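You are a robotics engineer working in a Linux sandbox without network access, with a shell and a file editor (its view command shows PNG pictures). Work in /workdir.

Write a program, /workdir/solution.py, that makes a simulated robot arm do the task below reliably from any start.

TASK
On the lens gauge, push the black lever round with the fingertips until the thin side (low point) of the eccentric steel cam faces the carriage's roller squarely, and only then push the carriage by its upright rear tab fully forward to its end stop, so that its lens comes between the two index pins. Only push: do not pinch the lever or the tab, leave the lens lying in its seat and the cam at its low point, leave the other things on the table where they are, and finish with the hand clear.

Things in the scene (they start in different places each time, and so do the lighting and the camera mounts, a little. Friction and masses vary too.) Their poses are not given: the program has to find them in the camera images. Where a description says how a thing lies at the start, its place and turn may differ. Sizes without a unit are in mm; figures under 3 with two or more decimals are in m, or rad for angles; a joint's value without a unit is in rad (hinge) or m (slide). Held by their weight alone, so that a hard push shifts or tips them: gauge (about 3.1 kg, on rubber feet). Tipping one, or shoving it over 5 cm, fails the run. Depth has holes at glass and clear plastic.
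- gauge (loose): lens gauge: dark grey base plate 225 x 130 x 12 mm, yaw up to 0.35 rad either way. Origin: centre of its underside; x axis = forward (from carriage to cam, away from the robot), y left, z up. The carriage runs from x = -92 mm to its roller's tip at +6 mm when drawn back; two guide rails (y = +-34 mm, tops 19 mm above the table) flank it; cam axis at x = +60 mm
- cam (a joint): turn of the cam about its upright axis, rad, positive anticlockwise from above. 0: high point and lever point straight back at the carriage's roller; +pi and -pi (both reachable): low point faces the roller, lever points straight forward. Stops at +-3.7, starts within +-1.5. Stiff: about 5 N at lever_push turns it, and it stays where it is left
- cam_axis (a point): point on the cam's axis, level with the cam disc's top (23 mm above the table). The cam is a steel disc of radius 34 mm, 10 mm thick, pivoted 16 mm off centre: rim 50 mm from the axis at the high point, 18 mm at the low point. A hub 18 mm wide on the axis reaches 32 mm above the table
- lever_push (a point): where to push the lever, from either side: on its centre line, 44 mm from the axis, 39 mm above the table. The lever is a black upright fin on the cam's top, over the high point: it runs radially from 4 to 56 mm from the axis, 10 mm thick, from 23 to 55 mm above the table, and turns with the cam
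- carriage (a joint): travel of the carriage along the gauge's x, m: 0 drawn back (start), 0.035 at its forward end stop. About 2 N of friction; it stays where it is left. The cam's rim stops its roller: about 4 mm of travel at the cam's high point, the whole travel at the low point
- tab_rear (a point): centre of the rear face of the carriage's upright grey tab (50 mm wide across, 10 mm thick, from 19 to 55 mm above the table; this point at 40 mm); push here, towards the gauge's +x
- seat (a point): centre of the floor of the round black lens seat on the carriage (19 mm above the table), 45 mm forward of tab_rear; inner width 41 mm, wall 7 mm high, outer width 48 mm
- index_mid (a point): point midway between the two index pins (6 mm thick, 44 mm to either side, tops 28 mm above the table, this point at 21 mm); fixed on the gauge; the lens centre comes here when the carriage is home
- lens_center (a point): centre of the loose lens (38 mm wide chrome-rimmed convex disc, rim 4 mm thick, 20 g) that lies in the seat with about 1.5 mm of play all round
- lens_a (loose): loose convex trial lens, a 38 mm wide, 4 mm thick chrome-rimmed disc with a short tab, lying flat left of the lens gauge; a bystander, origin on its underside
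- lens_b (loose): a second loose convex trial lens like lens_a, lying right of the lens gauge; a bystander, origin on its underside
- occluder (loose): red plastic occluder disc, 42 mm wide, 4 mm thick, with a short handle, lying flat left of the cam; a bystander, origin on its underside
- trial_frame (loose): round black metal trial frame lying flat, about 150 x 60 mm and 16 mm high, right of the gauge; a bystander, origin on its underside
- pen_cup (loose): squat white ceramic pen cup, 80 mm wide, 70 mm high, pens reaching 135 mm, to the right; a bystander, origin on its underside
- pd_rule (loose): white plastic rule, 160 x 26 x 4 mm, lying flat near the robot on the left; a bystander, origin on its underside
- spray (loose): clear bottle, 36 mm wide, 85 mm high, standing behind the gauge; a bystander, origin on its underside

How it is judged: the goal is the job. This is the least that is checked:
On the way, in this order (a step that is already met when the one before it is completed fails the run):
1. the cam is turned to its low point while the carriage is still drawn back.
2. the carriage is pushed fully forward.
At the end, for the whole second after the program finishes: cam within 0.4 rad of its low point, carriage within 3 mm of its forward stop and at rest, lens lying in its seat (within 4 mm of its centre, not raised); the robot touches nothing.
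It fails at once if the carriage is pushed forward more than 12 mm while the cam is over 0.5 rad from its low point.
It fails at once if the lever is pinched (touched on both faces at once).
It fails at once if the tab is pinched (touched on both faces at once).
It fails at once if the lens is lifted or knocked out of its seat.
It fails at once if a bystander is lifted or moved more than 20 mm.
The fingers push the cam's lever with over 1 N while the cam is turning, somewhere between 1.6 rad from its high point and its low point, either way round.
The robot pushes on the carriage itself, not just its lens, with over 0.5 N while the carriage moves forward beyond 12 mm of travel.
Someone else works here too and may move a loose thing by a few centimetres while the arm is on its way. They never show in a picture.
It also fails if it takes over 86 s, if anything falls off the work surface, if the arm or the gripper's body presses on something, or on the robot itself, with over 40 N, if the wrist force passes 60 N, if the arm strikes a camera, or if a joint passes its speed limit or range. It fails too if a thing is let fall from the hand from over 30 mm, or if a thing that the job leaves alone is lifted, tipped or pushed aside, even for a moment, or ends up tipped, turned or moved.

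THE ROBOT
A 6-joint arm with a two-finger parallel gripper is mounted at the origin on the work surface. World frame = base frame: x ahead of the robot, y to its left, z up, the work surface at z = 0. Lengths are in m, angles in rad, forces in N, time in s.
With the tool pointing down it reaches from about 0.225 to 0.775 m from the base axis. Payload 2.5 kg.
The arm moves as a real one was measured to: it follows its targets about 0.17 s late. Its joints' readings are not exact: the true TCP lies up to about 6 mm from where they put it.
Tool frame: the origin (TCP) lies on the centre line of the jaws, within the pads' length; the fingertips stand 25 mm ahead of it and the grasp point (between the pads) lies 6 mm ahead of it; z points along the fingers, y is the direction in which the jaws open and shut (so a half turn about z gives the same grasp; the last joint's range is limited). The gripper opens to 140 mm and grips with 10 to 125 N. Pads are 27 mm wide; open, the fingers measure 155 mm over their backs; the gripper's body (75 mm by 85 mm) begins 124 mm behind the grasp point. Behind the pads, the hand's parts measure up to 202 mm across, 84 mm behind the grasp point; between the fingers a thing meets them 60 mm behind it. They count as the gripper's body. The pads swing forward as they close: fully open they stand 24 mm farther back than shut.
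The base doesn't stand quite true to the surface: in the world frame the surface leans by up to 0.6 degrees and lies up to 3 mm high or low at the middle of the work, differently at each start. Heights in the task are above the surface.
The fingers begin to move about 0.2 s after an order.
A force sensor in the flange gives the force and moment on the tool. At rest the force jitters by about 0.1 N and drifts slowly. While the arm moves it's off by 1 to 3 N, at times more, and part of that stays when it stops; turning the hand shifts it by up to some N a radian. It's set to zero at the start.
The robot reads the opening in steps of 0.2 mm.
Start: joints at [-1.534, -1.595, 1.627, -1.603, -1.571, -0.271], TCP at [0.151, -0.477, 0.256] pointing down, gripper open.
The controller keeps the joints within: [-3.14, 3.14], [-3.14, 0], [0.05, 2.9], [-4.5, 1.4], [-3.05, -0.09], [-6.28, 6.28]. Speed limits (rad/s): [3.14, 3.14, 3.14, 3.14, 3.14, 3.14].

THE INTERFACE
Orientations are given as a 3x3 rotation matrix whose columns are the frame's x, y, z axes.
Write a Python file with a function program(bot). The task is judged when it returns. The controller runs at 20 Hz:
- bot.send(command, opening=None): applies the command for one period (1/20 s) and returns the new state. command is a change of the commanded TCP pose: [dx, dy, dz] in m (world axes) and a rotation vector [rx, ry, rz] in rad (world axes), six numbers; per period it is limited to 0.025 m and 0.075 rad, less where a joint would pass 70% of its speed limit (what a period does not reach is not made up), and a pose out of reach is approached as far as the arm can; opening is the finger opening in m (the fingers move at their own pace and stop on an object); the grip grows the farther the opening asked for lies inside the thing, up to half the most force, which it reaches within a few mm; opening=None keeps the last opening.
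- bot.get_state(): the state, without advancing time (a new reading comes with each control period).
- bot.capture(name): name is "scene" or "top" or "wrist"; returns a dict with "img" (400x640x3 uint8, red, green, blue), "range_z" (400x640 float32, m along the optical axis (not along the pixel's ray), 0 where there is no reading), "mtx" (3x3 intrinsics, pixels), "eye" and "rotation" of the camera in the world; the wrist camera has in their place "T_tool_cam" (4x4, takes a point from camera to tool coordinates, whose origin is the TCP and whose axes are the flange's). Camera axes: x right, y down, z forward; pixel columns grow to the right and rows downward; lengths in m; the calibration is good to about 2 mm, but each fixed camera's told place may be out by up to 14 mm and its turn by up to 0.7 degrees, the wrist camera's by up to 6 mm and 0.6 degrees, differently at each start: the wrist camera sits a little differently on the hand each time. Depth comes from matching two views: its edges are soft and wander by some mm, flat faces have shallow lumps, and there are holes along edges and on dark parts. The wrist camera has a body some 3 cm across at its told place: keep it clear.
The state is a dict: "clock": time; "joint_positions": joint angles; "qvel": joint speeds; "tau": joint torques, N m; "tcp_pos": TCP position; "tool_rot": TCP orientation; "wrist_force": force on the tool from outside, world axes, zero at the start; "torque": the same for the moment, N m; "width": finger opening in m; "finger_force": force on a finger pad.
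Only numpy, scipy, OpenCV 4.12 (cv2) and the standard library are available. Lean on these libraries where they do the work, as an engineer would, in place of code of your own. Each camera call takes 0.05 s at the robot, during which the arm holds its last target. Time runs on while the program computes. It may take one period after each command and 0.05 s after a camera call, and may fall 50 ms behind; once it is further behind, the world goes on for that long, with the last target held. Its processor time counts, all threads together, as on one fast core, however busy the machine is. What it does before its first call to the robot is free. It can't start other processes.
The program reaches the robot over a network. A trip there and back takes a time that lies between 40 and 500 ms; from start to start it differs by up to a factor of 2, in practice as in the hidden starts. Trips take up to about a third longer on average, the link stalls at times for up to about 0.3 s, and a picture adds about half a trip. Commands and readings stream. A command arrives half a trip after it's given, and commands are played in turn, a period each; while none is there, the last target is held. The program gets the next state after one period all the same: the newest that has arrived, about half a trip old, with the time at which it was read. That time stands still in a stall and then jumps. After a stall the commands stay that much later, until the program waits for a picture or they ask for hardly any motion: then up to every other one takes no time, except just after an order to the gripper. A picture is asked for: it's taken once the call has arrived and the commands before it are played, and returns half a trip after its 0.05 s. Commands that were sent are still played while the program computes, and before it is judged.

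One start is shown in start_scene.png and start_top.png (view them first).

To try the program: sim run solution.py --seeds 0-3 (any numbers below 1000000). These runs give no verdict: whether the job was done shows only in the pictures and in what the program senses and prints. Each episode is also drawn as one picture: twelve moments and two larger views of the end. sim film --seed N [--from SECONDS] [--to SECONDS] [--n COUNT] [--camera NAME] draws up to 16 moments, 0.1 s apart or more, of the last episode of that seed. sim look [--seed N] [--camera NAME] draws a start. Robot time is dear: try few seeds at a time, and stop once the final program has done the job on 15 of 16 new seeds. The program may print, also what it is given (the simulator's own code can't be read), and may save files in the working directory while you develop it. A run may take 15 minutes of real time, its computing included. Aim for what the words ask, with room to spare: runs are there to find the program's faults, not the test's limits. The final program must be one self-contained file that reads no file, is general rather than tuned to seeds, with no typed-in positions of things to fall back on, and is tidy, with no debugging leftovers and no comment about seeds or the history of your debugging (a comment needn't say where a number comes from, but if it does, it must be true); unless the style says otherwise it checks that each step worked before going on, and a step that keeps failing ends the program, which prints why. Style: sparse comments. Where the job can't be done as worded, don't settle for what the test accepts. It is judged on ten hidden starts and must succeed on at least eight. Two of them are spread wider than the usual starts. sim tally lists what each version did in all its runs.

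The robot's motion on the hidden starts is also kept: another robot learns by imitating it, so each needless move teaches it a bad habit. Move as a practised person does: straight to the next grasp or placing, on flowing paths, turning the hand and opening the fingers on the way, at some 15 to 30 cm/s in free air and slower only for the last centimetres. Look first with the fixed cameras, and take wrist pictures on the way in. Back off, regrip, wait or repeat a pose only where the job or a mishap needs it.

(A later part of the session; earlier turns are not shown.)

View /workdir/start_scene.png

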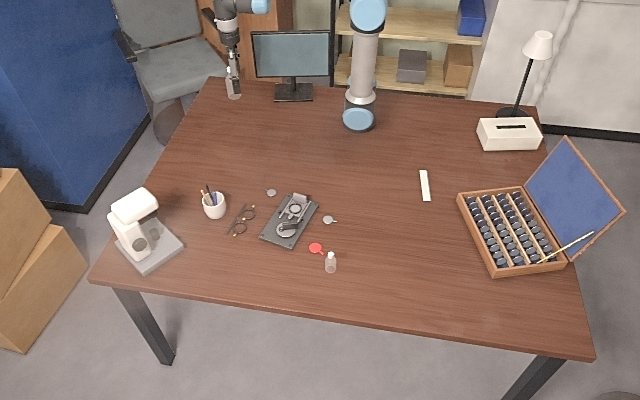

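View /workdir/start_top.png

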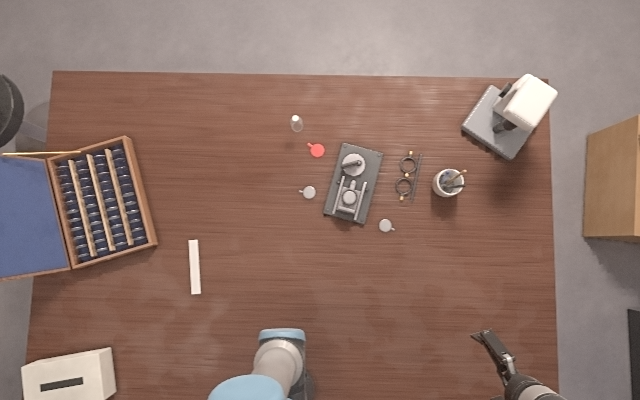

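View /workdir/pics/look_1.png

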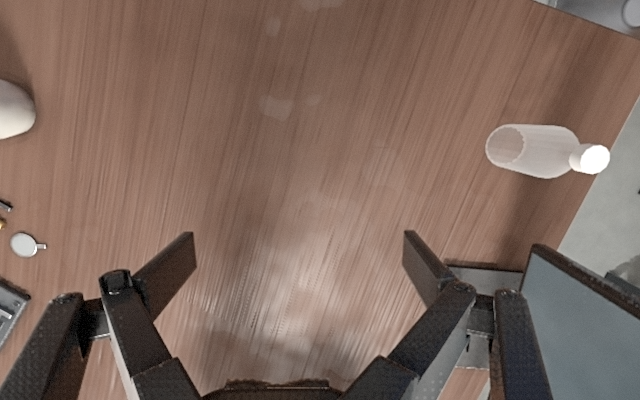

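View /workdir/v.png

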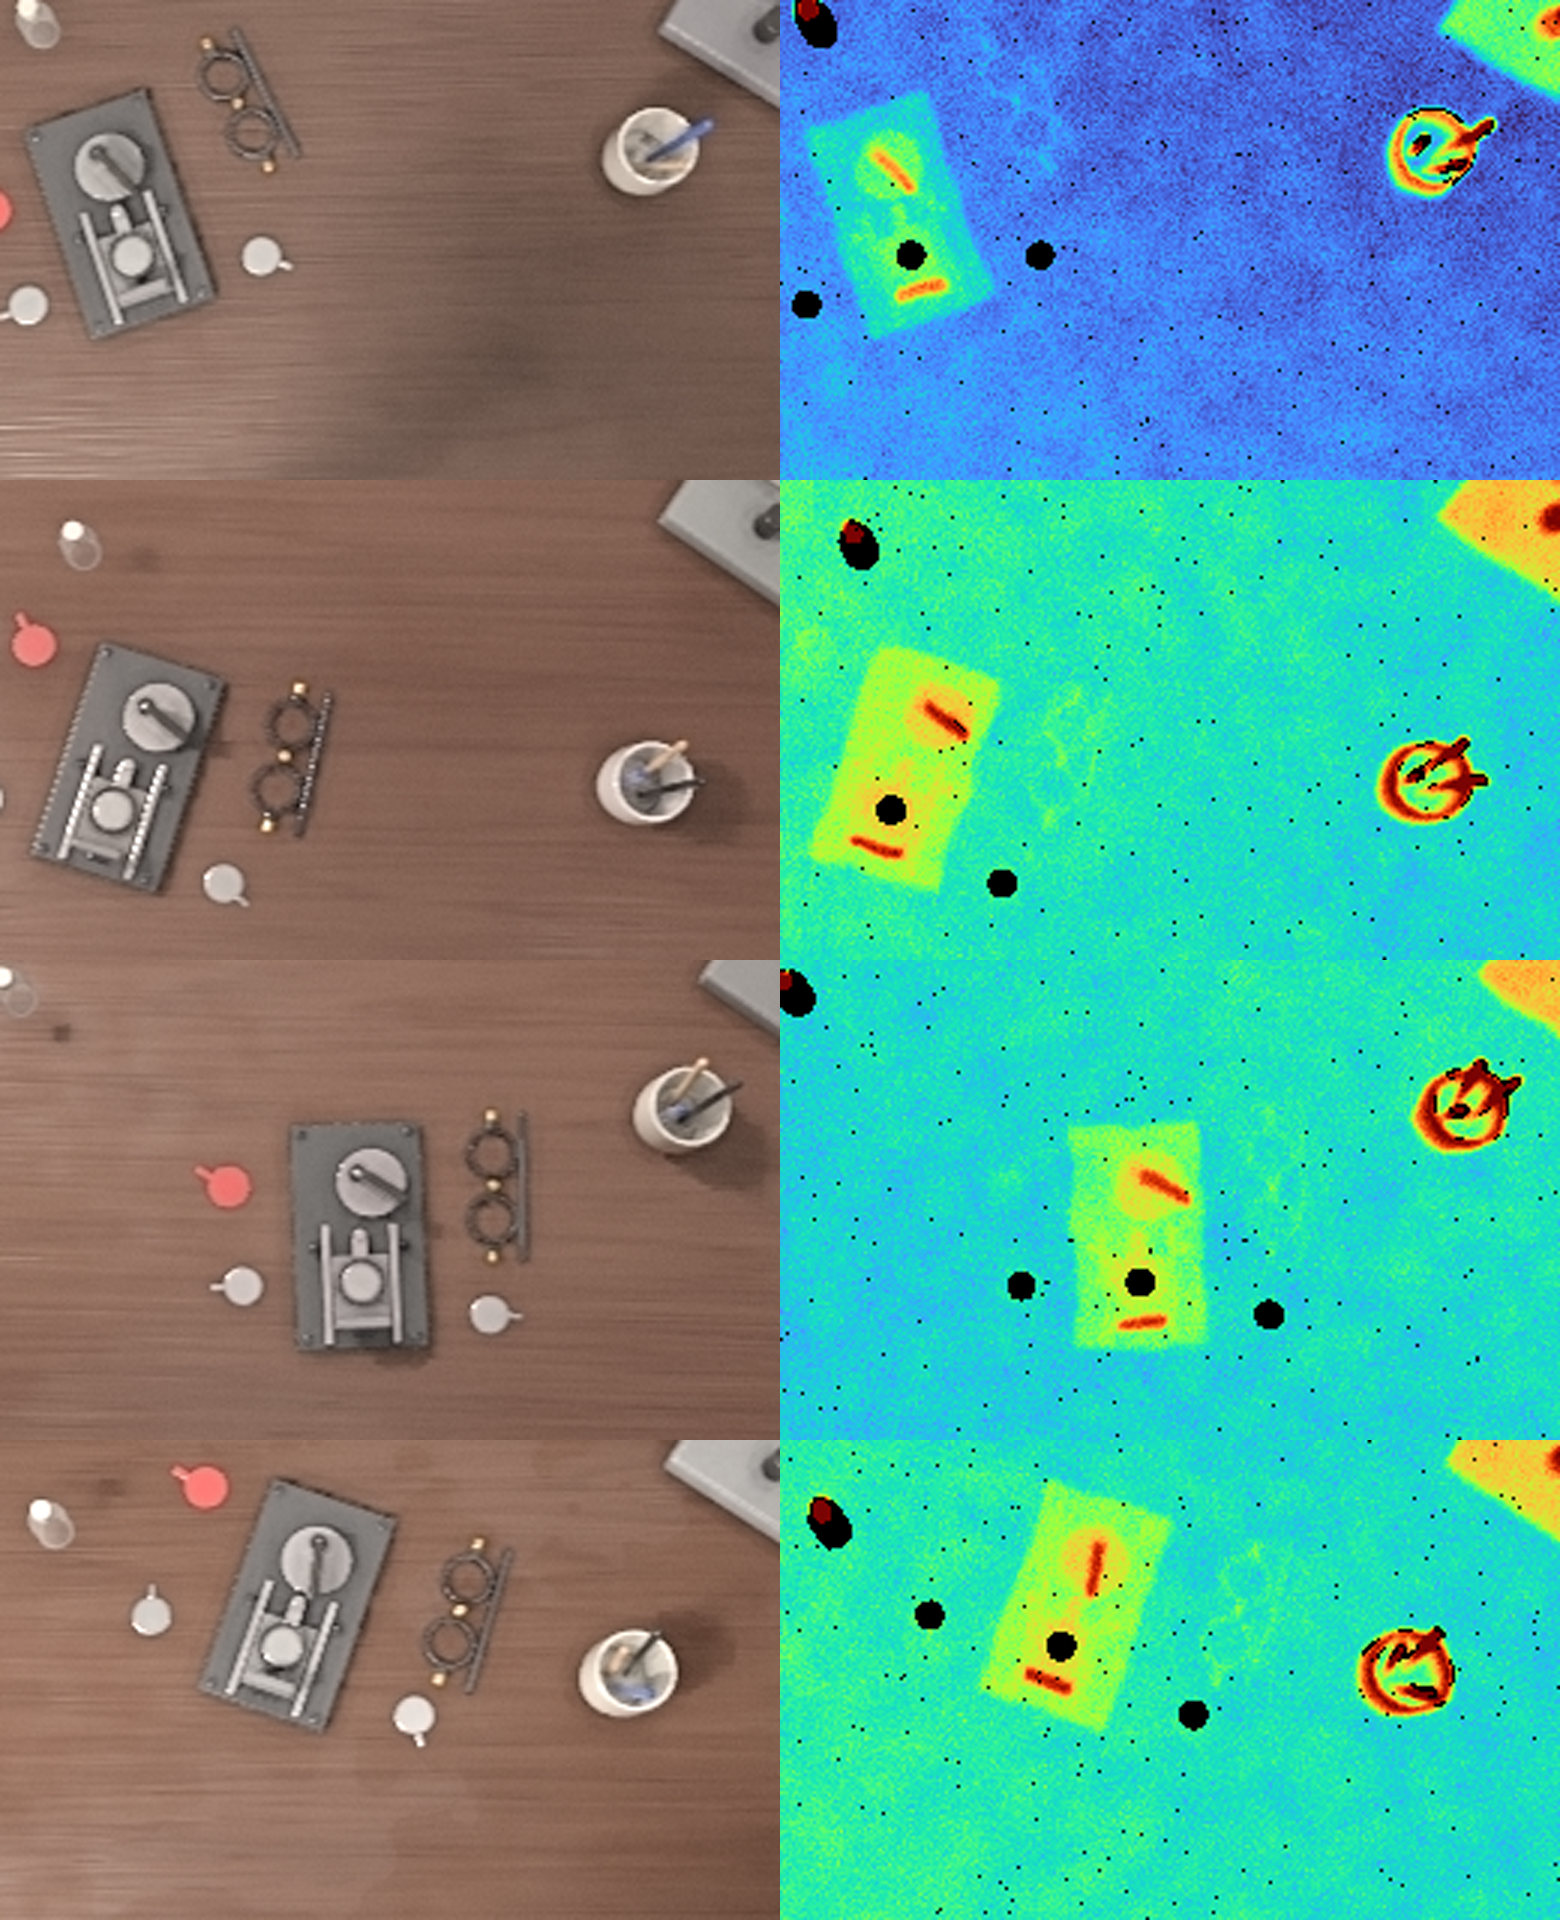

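```bash
cd /workdir; cat > base.py <<'E'
import cv2
import numpy as np
from scipy.spatial.transform import Rotation
from scipy.interpolate import BSpline
cv2.setNumThreads(1)
DT=.05
def rot2(a): return np.array([[np.cos(a),-np.sin(a)],[np.sin(a),np.cos(a)]])
def cloud(shot,R,eye,step):
    z=shot['range_z'][::step,::step];K=shot['mtx'];v,u=np.nonzero(z>0);z=z[v,u]
    return np.c_[(u*step-K[0,2])/K[0,0]*z,(v*step-K[1,2])/K[1,1]*z,z]@R.T+eye
def table_plane(P):
    P=P[np.abs(P[:,2])<.045];P=P[::max(1,len(P)//4000)]
    A=np.c_[P[:,:2],np.ones(len(P))];c=np.array([0,0,np.median(P[:,2])])
    for tol in(.02,.01,.006,.004,.004):
        k=np.abs(A@c-P[:,2])<tol;c=np.linalg.lstsq(A[k],P[k,2],rcond=None)[0]
    return c
def model_height(x,y,cam=None):
    h=np.where((abs(x)<.1125)&(abs(y)<.065),.012,0.)
    h[(x>-.095)&(x<-.015)&(abs(y)<.038)]=.019
    h[(abs(x+.087)<.005)&(abs(y)<.025)]=.05
    h[np.hypot(x-.05,y)<.03]=.026
    return h
def coarse(shot):
    P=cloud(shot,shot['rotation'],shot['eye'],1)
    P=P[(P[:,0]>.15)&(P[:,0]<.95)&(abs(P[:,1])<.6)]
    c=table_plane(P);h=P[:,2]-P[:,:2]@c[:2]-c[2]
    s=.005;ij=((P[:,:2]-[.15,-.6])/s).astype(int);k=ij[:,0]*240+ij[:,1]
    H=(np.bincount(k,np.clip(h,-.01,.06),160*240)/np.maximum(1,np.bincount(k,None,160*240))).reshape(160,240).astype('f4')
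    g=np.stack(np.mgrid[-30:31,-25:26],-1)*s;best=[]
    for yaw in np.arange(-.6,.61,.05):
        q=g@rot2(yaw);T=model_height(q[...,0],q[...,1]).astype('f4')
        _,m,_,l=cv2.minMaxLoc(cv2.matchTemplate(H,T,cv2.TM_CCOEFF_NORMED))
        best.append((m,.15+(l[1]+30.5)*s,-.6+(l[0]+25.5)*s,yaw))
    m,x,y,yaw=max(best)
    q=(P[:,:2]-[x,y])@rot2(yaw)-[.06,0];r=np.hypot(*q.T);k=(h>.036)&(r>.015)&(r<.065)
    d=-q[k].mean(0)
    return m,x,y,yaw,np.arctan2(d[1],d[0]),k.sum()
def down(yaw): return np.array([[np.cos(yaw),np.sin(yaw),0],[np.sin(yaw),-np.cos(yaw),0],[0,0,-1.]])
E
cat base.py > probe1.py; cat >> probe1.py <<'E'
import pickle
def program(bot):
    d={'top':bot.capture('top')};d['w']=[(bot.capture('wrist'),bot.get_state())]
    m,x,y,yaw,cam,n=d['coarse']=coarse(d['top']);print(d['coarse'])
    s=bot.get_state();cur=np.r_[s['tcp_pos'],np.arctan2(s['tool_rot'][1,0],s['tool_rot'][0,0])];log=[]
    def go(p,T):
        nonlocal cur
        a=cur.copy();n=int(T/DT)
        for i in range(1,n+9):
            t=min(1,i/n);q=a+(p-a)*(10*t**3-15*t**4+6*t**5);e=q-cur;cur=q
            log.append((q,bot.send([*e[:3],0,0,e[3]],0.)))
        d['w'].append((bot.capture('wrist'),bot.get_state()))
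    W=lambda gx,gy,z:np.r_[rot2(yaw)@[gx,gy]+[x,y],z+.025,yaw]
    a=cam-np.sign(cam)*.6
    go(W(.06-.046*np.cos(a),-.046*np.sin(a),.18),3)
    go(W(.06-.046*np.cos(a),-.046*np.sin(a),.085),1)
    go(W(.1,-.02*np.sign(cam),.085),1)
    go(W(-.12,0,.08),1.5)
    d['log']=log;d['scene']=bot.capture('scene')
    pickle.dump(d,open('data/p1_%d.pkl'%(int(abs(d['top']['eye'][0])*1e6)),'wb'))
E
python3 -c "
from base import *
import pickle,glob,time
for f in sorted(glob.glob('data/p0*')):
    d=pickle.load(open(f,'rb'));t=time.time();print(np.round(coarse(d['top']),3),time.time()-t,np.round(coarse(d['scene']),3))
"
```

```text
[ 0.885  0.598  0.068  0.3    0.373 62.   ] 0.0550532341003418 [6.43e-01 6.08e-01 4.70e-02 3.00e-01 5.18e-01 5.80e+01]
[ 8.740e-01  5.320e-01  3.300e-02 -3.500e-01  1.154e+00  4.800e+01] 0.02988290786743164 [ 0.694  0.518  0.047 -0.3    1.12  44.   ]
[ 8.75e-01  5.22e-01 -1.72e-01  5.00e-02  9.22e-01  7.00e+01] 0.03161144256591797 [ 0.668  0.528 -0.167  0.05   0.895 47.   ]
[ 0.896  0.653 -0.132 -0.35   0.23  57.   ] 0.02933526039123535 [ 0.628  0.638 -0.127 -0.3    0.394 47.   ]
```

```bash
cd /workdir; sim run probe1.py --seeds 3-6; cat > v1.py <<'E'
import numpy as np,cv2,pickle,glob
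rows=[]
for f in sorted(glob.glob('data/p1_*')):
    d=pickle.load(open(f,'rb'))
    rows.append(np.hstack([w[0]['img'][...,::-1] for w in d['w'][2:]]))
r=[]
for c,s in d['w'][2:]:
    z=c['range_z'];K=c['mtx'];v,u=np.mgrid[:400,:640];T=c['T_tool_cam']
    P=np.stack([(u-K[0,2])/K[0,0]*z,(v-K[1,2])/K[1,1]*z,z],-1)@(s['tool_rot']@T[:3,:3]).T+s['tcp_pos']+s['tool_rot']@T[:3,3]
    h=cv2.applyColorMap(np.clip((P[...,2]+.01)/.12*255,0,255).astype('u1'),cv2.COLORMAP_TURBO);h[z==0]=0;r.append(h)
rows.append(np.hstack(r))
cv2.imwrite('v.png',np.vstack(rows))
E
python3 v1.py
```

View /workdir/v.png

```text
seed 3: ran (12.21 s)
  peaks (forces smoothed over 0.04 s; joint_speed as a share of its limit): {'wrist_N': 0.74, 'joint_speed': 0.23}
  printed:
    (0.8754009008407593, 0.5225, -0.1725, np.float64(0.0500000000000006), np.float64(0.9222079788346186), np.int64(70))
seed 4: ran (11.9 s)
  peaks (forces smoothed over 0.04 s; joint_speed as a share of its limit): {'wrist_N': 0.77, 'joint_speed': 0.37}
  printed:
    (0.8851611614227295, 0.49750000000000005, 0.12250000000000005, np.float64(-0.2999999999999997), np.float64(0.5759879042383557), np.int64(76))
seed 5: ran (12.22 s, 0.05 s of it while the program computed)
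  peaks (forces smoothed over 0.04 s; joint_speed as a share of its limit): {'wrist_N': 1.38, 'joint_speed': 0.34}
  printed:
    (0.881001353263855, 0.5625, 0.09750000000000003, np.float64(-0.14999999999999958), np.float64(-0.003355912176078749), np.int64(64))
seed 6: ran (12.62 s)
  peaks (forces smoothed over 0.04 s; joint_speed as a share of its limit): {'wrist_N': 0.74, 'joint_speed': 0.27}
  printed:
    (0.8971590995788574, 0.6375, -0.15249999999999997, np.float64(-0.09999999999999953), np.float64(-0.5580504783944119), np.int64(54))
seed 3 drawn, picture: /workdir/pics/film_8_3.png
seed 4 drawn, picture: /workdir/pics/film_8_4.png
seed 5 drawn, picture: /workdir/pics/film_8_5.png
seed 6 drawn, picture: /workdir/pics/film_8_6.png
4 run
```

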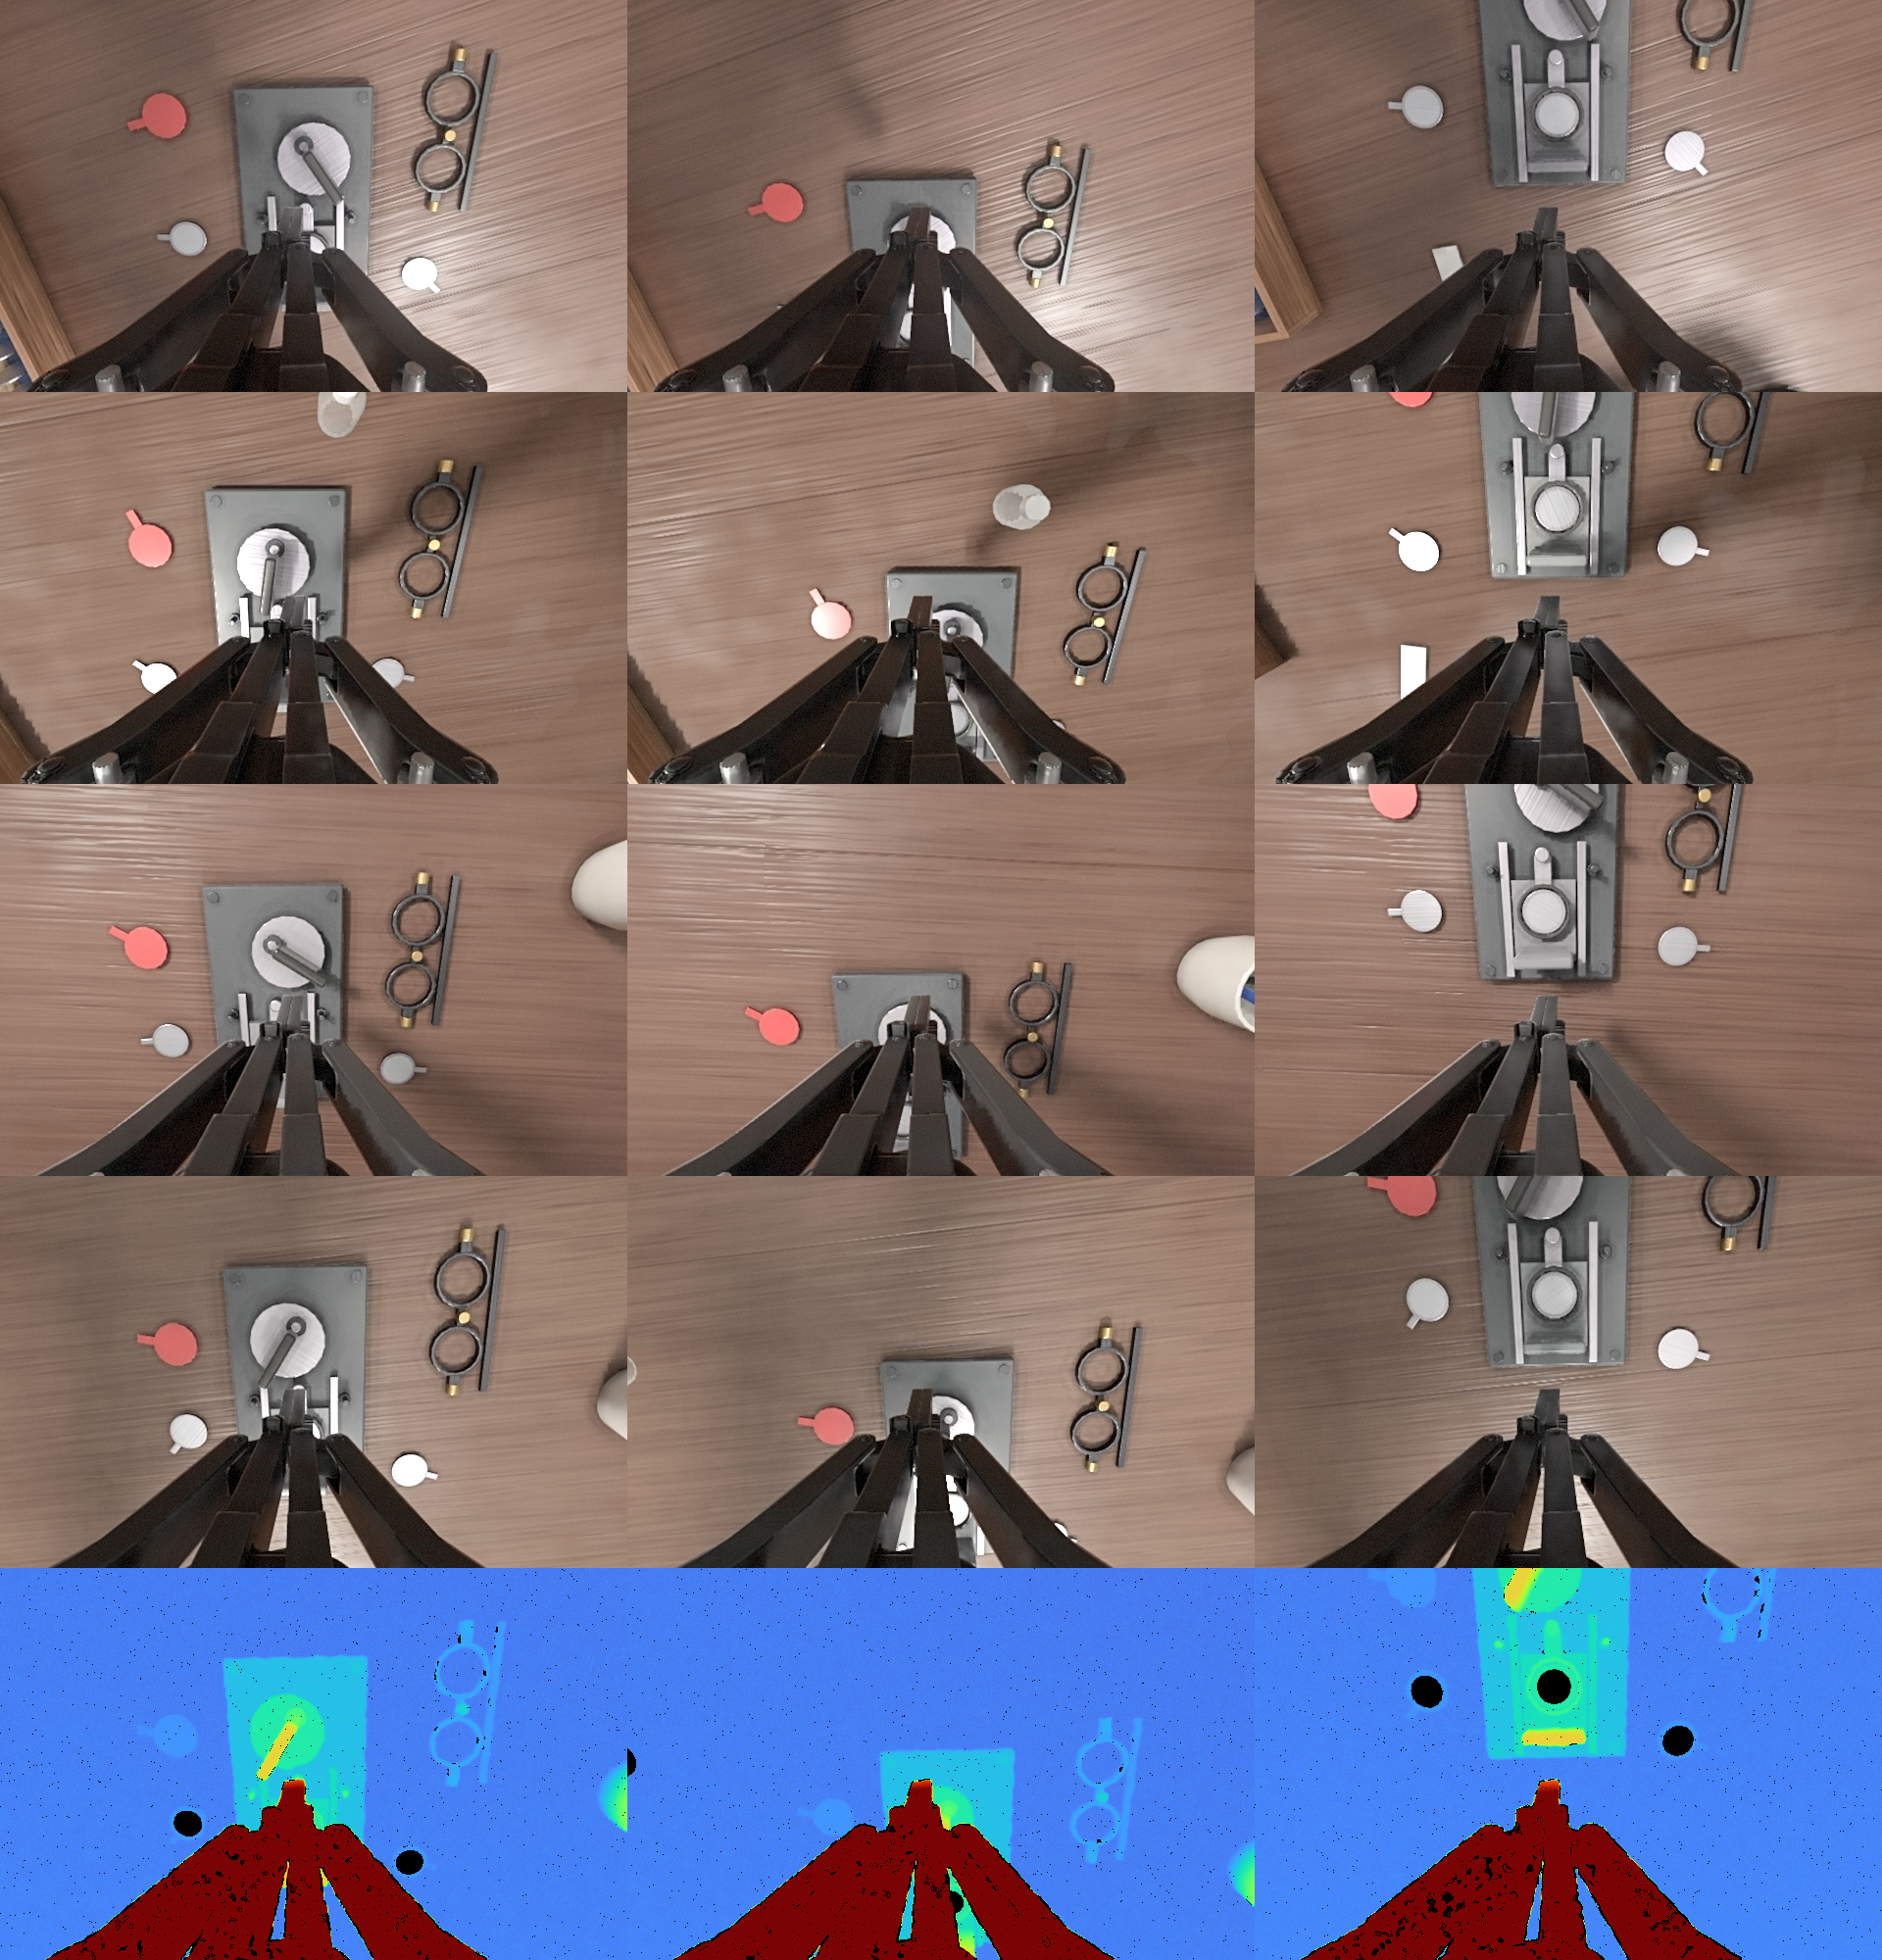

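```bash
cd /workdir; cat > v2.py <<'E'
import numpy as np,cv2,pickle,glob
from base import *
np.set_printoptions(precision=1,suppress=True,linewidth=200)
rows=[]
for f in sorted(glob.glob('data/p1_*')):
    d=pickle.load(open(f,'rb'));print(f)
    for c,s in d['w'][1:]:
        T=c['T_tool_cam'];pl=table_plane(cloud(c,s['tool_rot']@T[:3,:3],s['tcp_pos']+s['tool_rot']@T[:3,3],4));print(' plane',pl[:2]*1e3,pl@[*d['coarse'][1:3],1]*1e3,s['width'],s['wrist_force'],s['finger_force'])
    r=[]
    for i in(2,4):
        c,s=d['w'][i]
        z=c['range_z'];K=c['mtx'];v,u=np.mgrid[:400,:640];T=c['T_tool_cam']
        Q=np.stack([(u-K[0,2])/K[0,0]*z,(v-K[1,2])/K[1,1]*z,z],-1)@T[:3,:3].T+T[:3,3]
        P=Q@s['tool_rot'].T+s['tcp_pos'];h=cv2.medianBlur((P[...,2]-P[...,:2]@pl[:2]-pl[2]).astype('f4'),3)
        sl=np.s_[(85 if i==2 else 85):245,200:400]
        im=cv2.resize(c['img'][...,::-1][sl],None,fx=4,fy=4,interpolation=cv2.INTER_CUBIC);H=cv2.resize(h[sl],None,fx=4,fy=4)
        for l,col in((.006,(0,255,0)),(.0175,(255,0,0)),(.04,(0,0,255))):
            cv2.drawContours(im,cv2.findContours((H>l).astype('u1'),cv2.RETR_LIST,1)[0],-1,col)
        r.append(im)
    for vv in range(206,244,3):
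        uu=np.nonzero((Q[vv,270:330,2]<.067)&(z[vv,270:330]>0))[0]+270
        if len(uu): m=int(uu.mean());print(vv,uu[0],uu[-1],np.median(Q[vv,m-3:m+4],0)*1e3)
    rows.append(np.hstack(r))
cv2.imwrite('v.png',np.vstack(rows[:3]))
for q,s in d['log'][20:72:2]:print(round(s['clock'],2),q[:3]*1e3,(s['tcp_pos']-q[:3])*1e3,s['wrist_force'],s['width'])
E
python3 v2.py
```

View /workdir/v.png

View /workdir/pics/film_8_3.png

```text
data/p1_407338.pkl
 plane [-0.1 -0.1] 0.9216005842881028 0.0 [ 4.4 -2.5  0.1] 0.0
 plane [ 0.1 -0.1] 1.050335848712218 0.0 [ 4.7 -2.2  0.2] 0.0
 plane [-0.2 -0.6] 0.8675947525007417 0.0 [ 4.4 -2.1 -0.4] 0.0
 plane [-0.3  0.6] 1.5008572434348701 0.0 [ 5.2 -2.5 -0. ] 0.0
212 290 308 [14.5  1.5 25.8]
215 290 307 [14.6  1.3 18.2]
218 289 307 [14.6  1.8 11. ]
221 286 307 [14.5  0.8  5. ]
224 285 306 [14.9  0.6 -2.5]
227 283 308 [14.8  1.1 -7.8]
230 284 308 [ 14.8   1.5 -13.5]
233 283 313 [ 15.    3.8 -19.2]
236 270 315 [ 14.7   0.5 -23.3]
239 270 317 [ 14.6   1.4 -27.8]
242 270 317 [ 14.3   1.7 -31.7]
data/p1_412191.pkl
 plane [7.8 6. ] 1.9553791162863634 0.0 [-2.9 -4.2 -0.1] 0.0
 plane [7.8 6.1] 1.8063836403109037 0.0 [-2.7 -3.5  0.4] 0.0
 plane [8.  6.6] 1.523240502883221 0.0 [-3.3 -4.  -0.2] 0.0
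 plane [7.9 6.6] 2.732178190213509 0.0 [-2.3 -3.6 -0. ] 0.0
209 292 310 [17.8  3.2 22.6]
212 290 310 [18.3  3.1 13.5]
215 289 310 [18.5  2.9  5.8]
218 288 310 [18.4  3.2 -0.3]
221 287 310 [18.3  2.8 -6.1]
224 286 309 [ 18.3   2.7 -11.9]
227 284 309 [ 18.3   2.5 -17.7]
230 278 315 [ 17.7   1.5 -21.3]
233 270 317 [ 18.    1.4 -26.9]
236 270 317 [ 18.1   1.8 -32. ]
239 270 318 [ 18.2   2.7 -36.6]
242 270 319 [ 16.9   2.8 -37.7]
data/p1_415368.pkl
 plane [12.2  2.6] 3.191375400171768 0.0 [-3.6 -0.1 -0.2] 0.0
 plane [12.3  2.5] 3.189981285222106 0.0 [-2.8  0.1 -0.2] 0.0
 plane [12.8  2.9] 3.267601955967563 0.0 [-3.1  0.1 -0.3] 0.0
 plane [11.4  1.9] 3.1476857144427637 0.0 [-2.5  0.  -0.2] 0.0
215 290 307 [ 7.4  1.3 40.7]
218 287 308 [13.7  0.8 13.8]
221 286 307 [14.   0.7  6.3]
224 286 307 [14.1  1.1 -0. ]
227 285 308 [14.   1.5 -5.8]
230 285 307 [ 14.1   2.6 -11.4]
233 283 306 [ 13.5   0.9 -15.2]
236 282 307 [ 13.4   1.3 -19.9]
239 281 308 [ 13.3   1.7 -24.5]
242 271 313 [ 13.2   0.4 -29. ]
data/p1_443913.pkl
 plane [-3.3  0.9] 8.885151102008988 0.0 [-7.4 -1.6  0.2] 0.0
 plane [-3.4  1. ] 9.09625267117525 0.0 [-7.2 -0.9  0.5] 0.0
 plane [-2.9  1.4] 9.040546889035792 0.0 [-7.7 -1.2  0.4] 0.0
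 plane [-3.6  0.5] 9.20626517092192 0.0 [-7.1 -1.4  0.3] 0.0
215 306 306 [-1.   7.1 66.8]
218 292 309 [13.3  2.9 15. ]
221 291 311 [13.2  4.   8.8]
224 289 310 [13.1  3.7  2.7]
227 289 310 [13.1  3.4 -3.3]
230 288 310 [13.2  3.7 -9.2]
233 286 309 [ 13.2   2.8 -14.4]
236 285 310 [ 12.9   3.1 -18.8]
239 284 310 [ 12.8   3.5 -23.4]
242 278 311 [ 13.4   3.3 -29.4]
1.77 [ 269.  -401.1  244.2] [-101.6  -65.3   10.4] [-1.6 -0.  -0.2] 0.00033
1.88 [ 296.  -383.8  241.4] [-118.3  -76.    12.1] [-1.9 -0.3  0. ] 0.0
1.98 [ 324.7 -365.4  238.5] [-133.6  -86.    13.7] [-1.7 -0.3 -0.2] 0.0
2.05 [ 354.8 -346.   235.4] [-151.6  -97.7   15.5] [-2.4  0.3 -0.3] 0.0
2.17 [ 385.8 -326.2  232.2] [-158.6 -102.4   16.3] [-1.8 -0.5 -0.8] 0.0
2.28 [ 417.  -306.2  229. ] [-165.4 -106.9   17. ] [-2.   0.2  0.7] 0.0
2.38 [ 447.9 -286.3  225.8] [-171.2 -110.9   17.6] [-3.2  0.7 -0.3] 0.0
2.47 [ 478.  -267.   222.7] [-178.7 -115.9   18.3] [-3.   0.6  0.8] 0.0
2.57 [ 506.8 -248.5  219.8] [-178.8 -116.1   18.4] [-2.2  0.   1.1] 0.0
2.67 [ 533.7 -231.2  217. ] [-173.2 -112.7   17.9] [-3.8  0.7 -0.2] 0.0
2.77 [ 558.4 -215.4  214.5] [-167.2 -108.9   17.3] [-3.9 -0.9  0.9] 0.0
2.88 [ 580.4 -201.3  212.3] [-158.3 -103.2   16.5] [-4.9 -0.1 -0.3] 0.0
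2.98 [ 599.5 -189.   210.3] [-144.4  -94.2   15.1] [-6.  -0.7  0.1] 0.0
3.08 [ 615.5 -178.8  208.7] [-133.2  -87.    14. ] [-4.8  0.6  0.6] 0.0
3.16 [ 628.3 -170.5  207.4] [-122.4  -79.9   12.9] [-5.4  1.8  0.8] 0.0
3.28 [ 638.  -164.4  206.4] [-99.  -64.7  10.5] [-6.2 -0.6  0.1] 0.0
3.37 [ 644.7 -160.1  205.7] [-85.6 -55.9   9.1] [-6.7  0.5  0.7] 0.0
3.48 [ 648.7 -157.5  205.3] [-66.3 -43.4   7.1] [-6.9 -0.3  0.6] 0.0
3.58 [ 650.7 -156.2  205.1] [-49.8 -32.5   5.3] [-6.8 -1.4 -0. ] 0.0
3.67 [ 651.3 -155.8  205. ] [-36.1 -23.6   3.8] [-7.6 -1.  -0.5] 0.0
3.74 [ 651.3 -155.8  205. ] [-26.4 -17.2   2.8] [-6.6 -1.3 -0.6] 0.0
3.88 [ 651.3 -155.8  205. ] [-12.8  -8.3   1.3] [-7.2 -0.9 -0.1] 0.0
3.97 [ 651.3 -155.8  205. ] [-7.5 -4.9  0.8] [-7.1 -0.6 -0. ] 0.0
4.08 [ 651.3 -155.8  205. ] [-3.2 -2.   0.3] [-7.6 -1.5  0.4] 0.0
4.62 [ 651.3 -155.8  204.9] [-0.  -0.   0.1] [-7.4 -1.7 -0. ] 0.0
4.71 [ 651.3 -155.8  202.5] [0.  0.  2.5] [-7.8 -1.6 -0.1] 0.0
```

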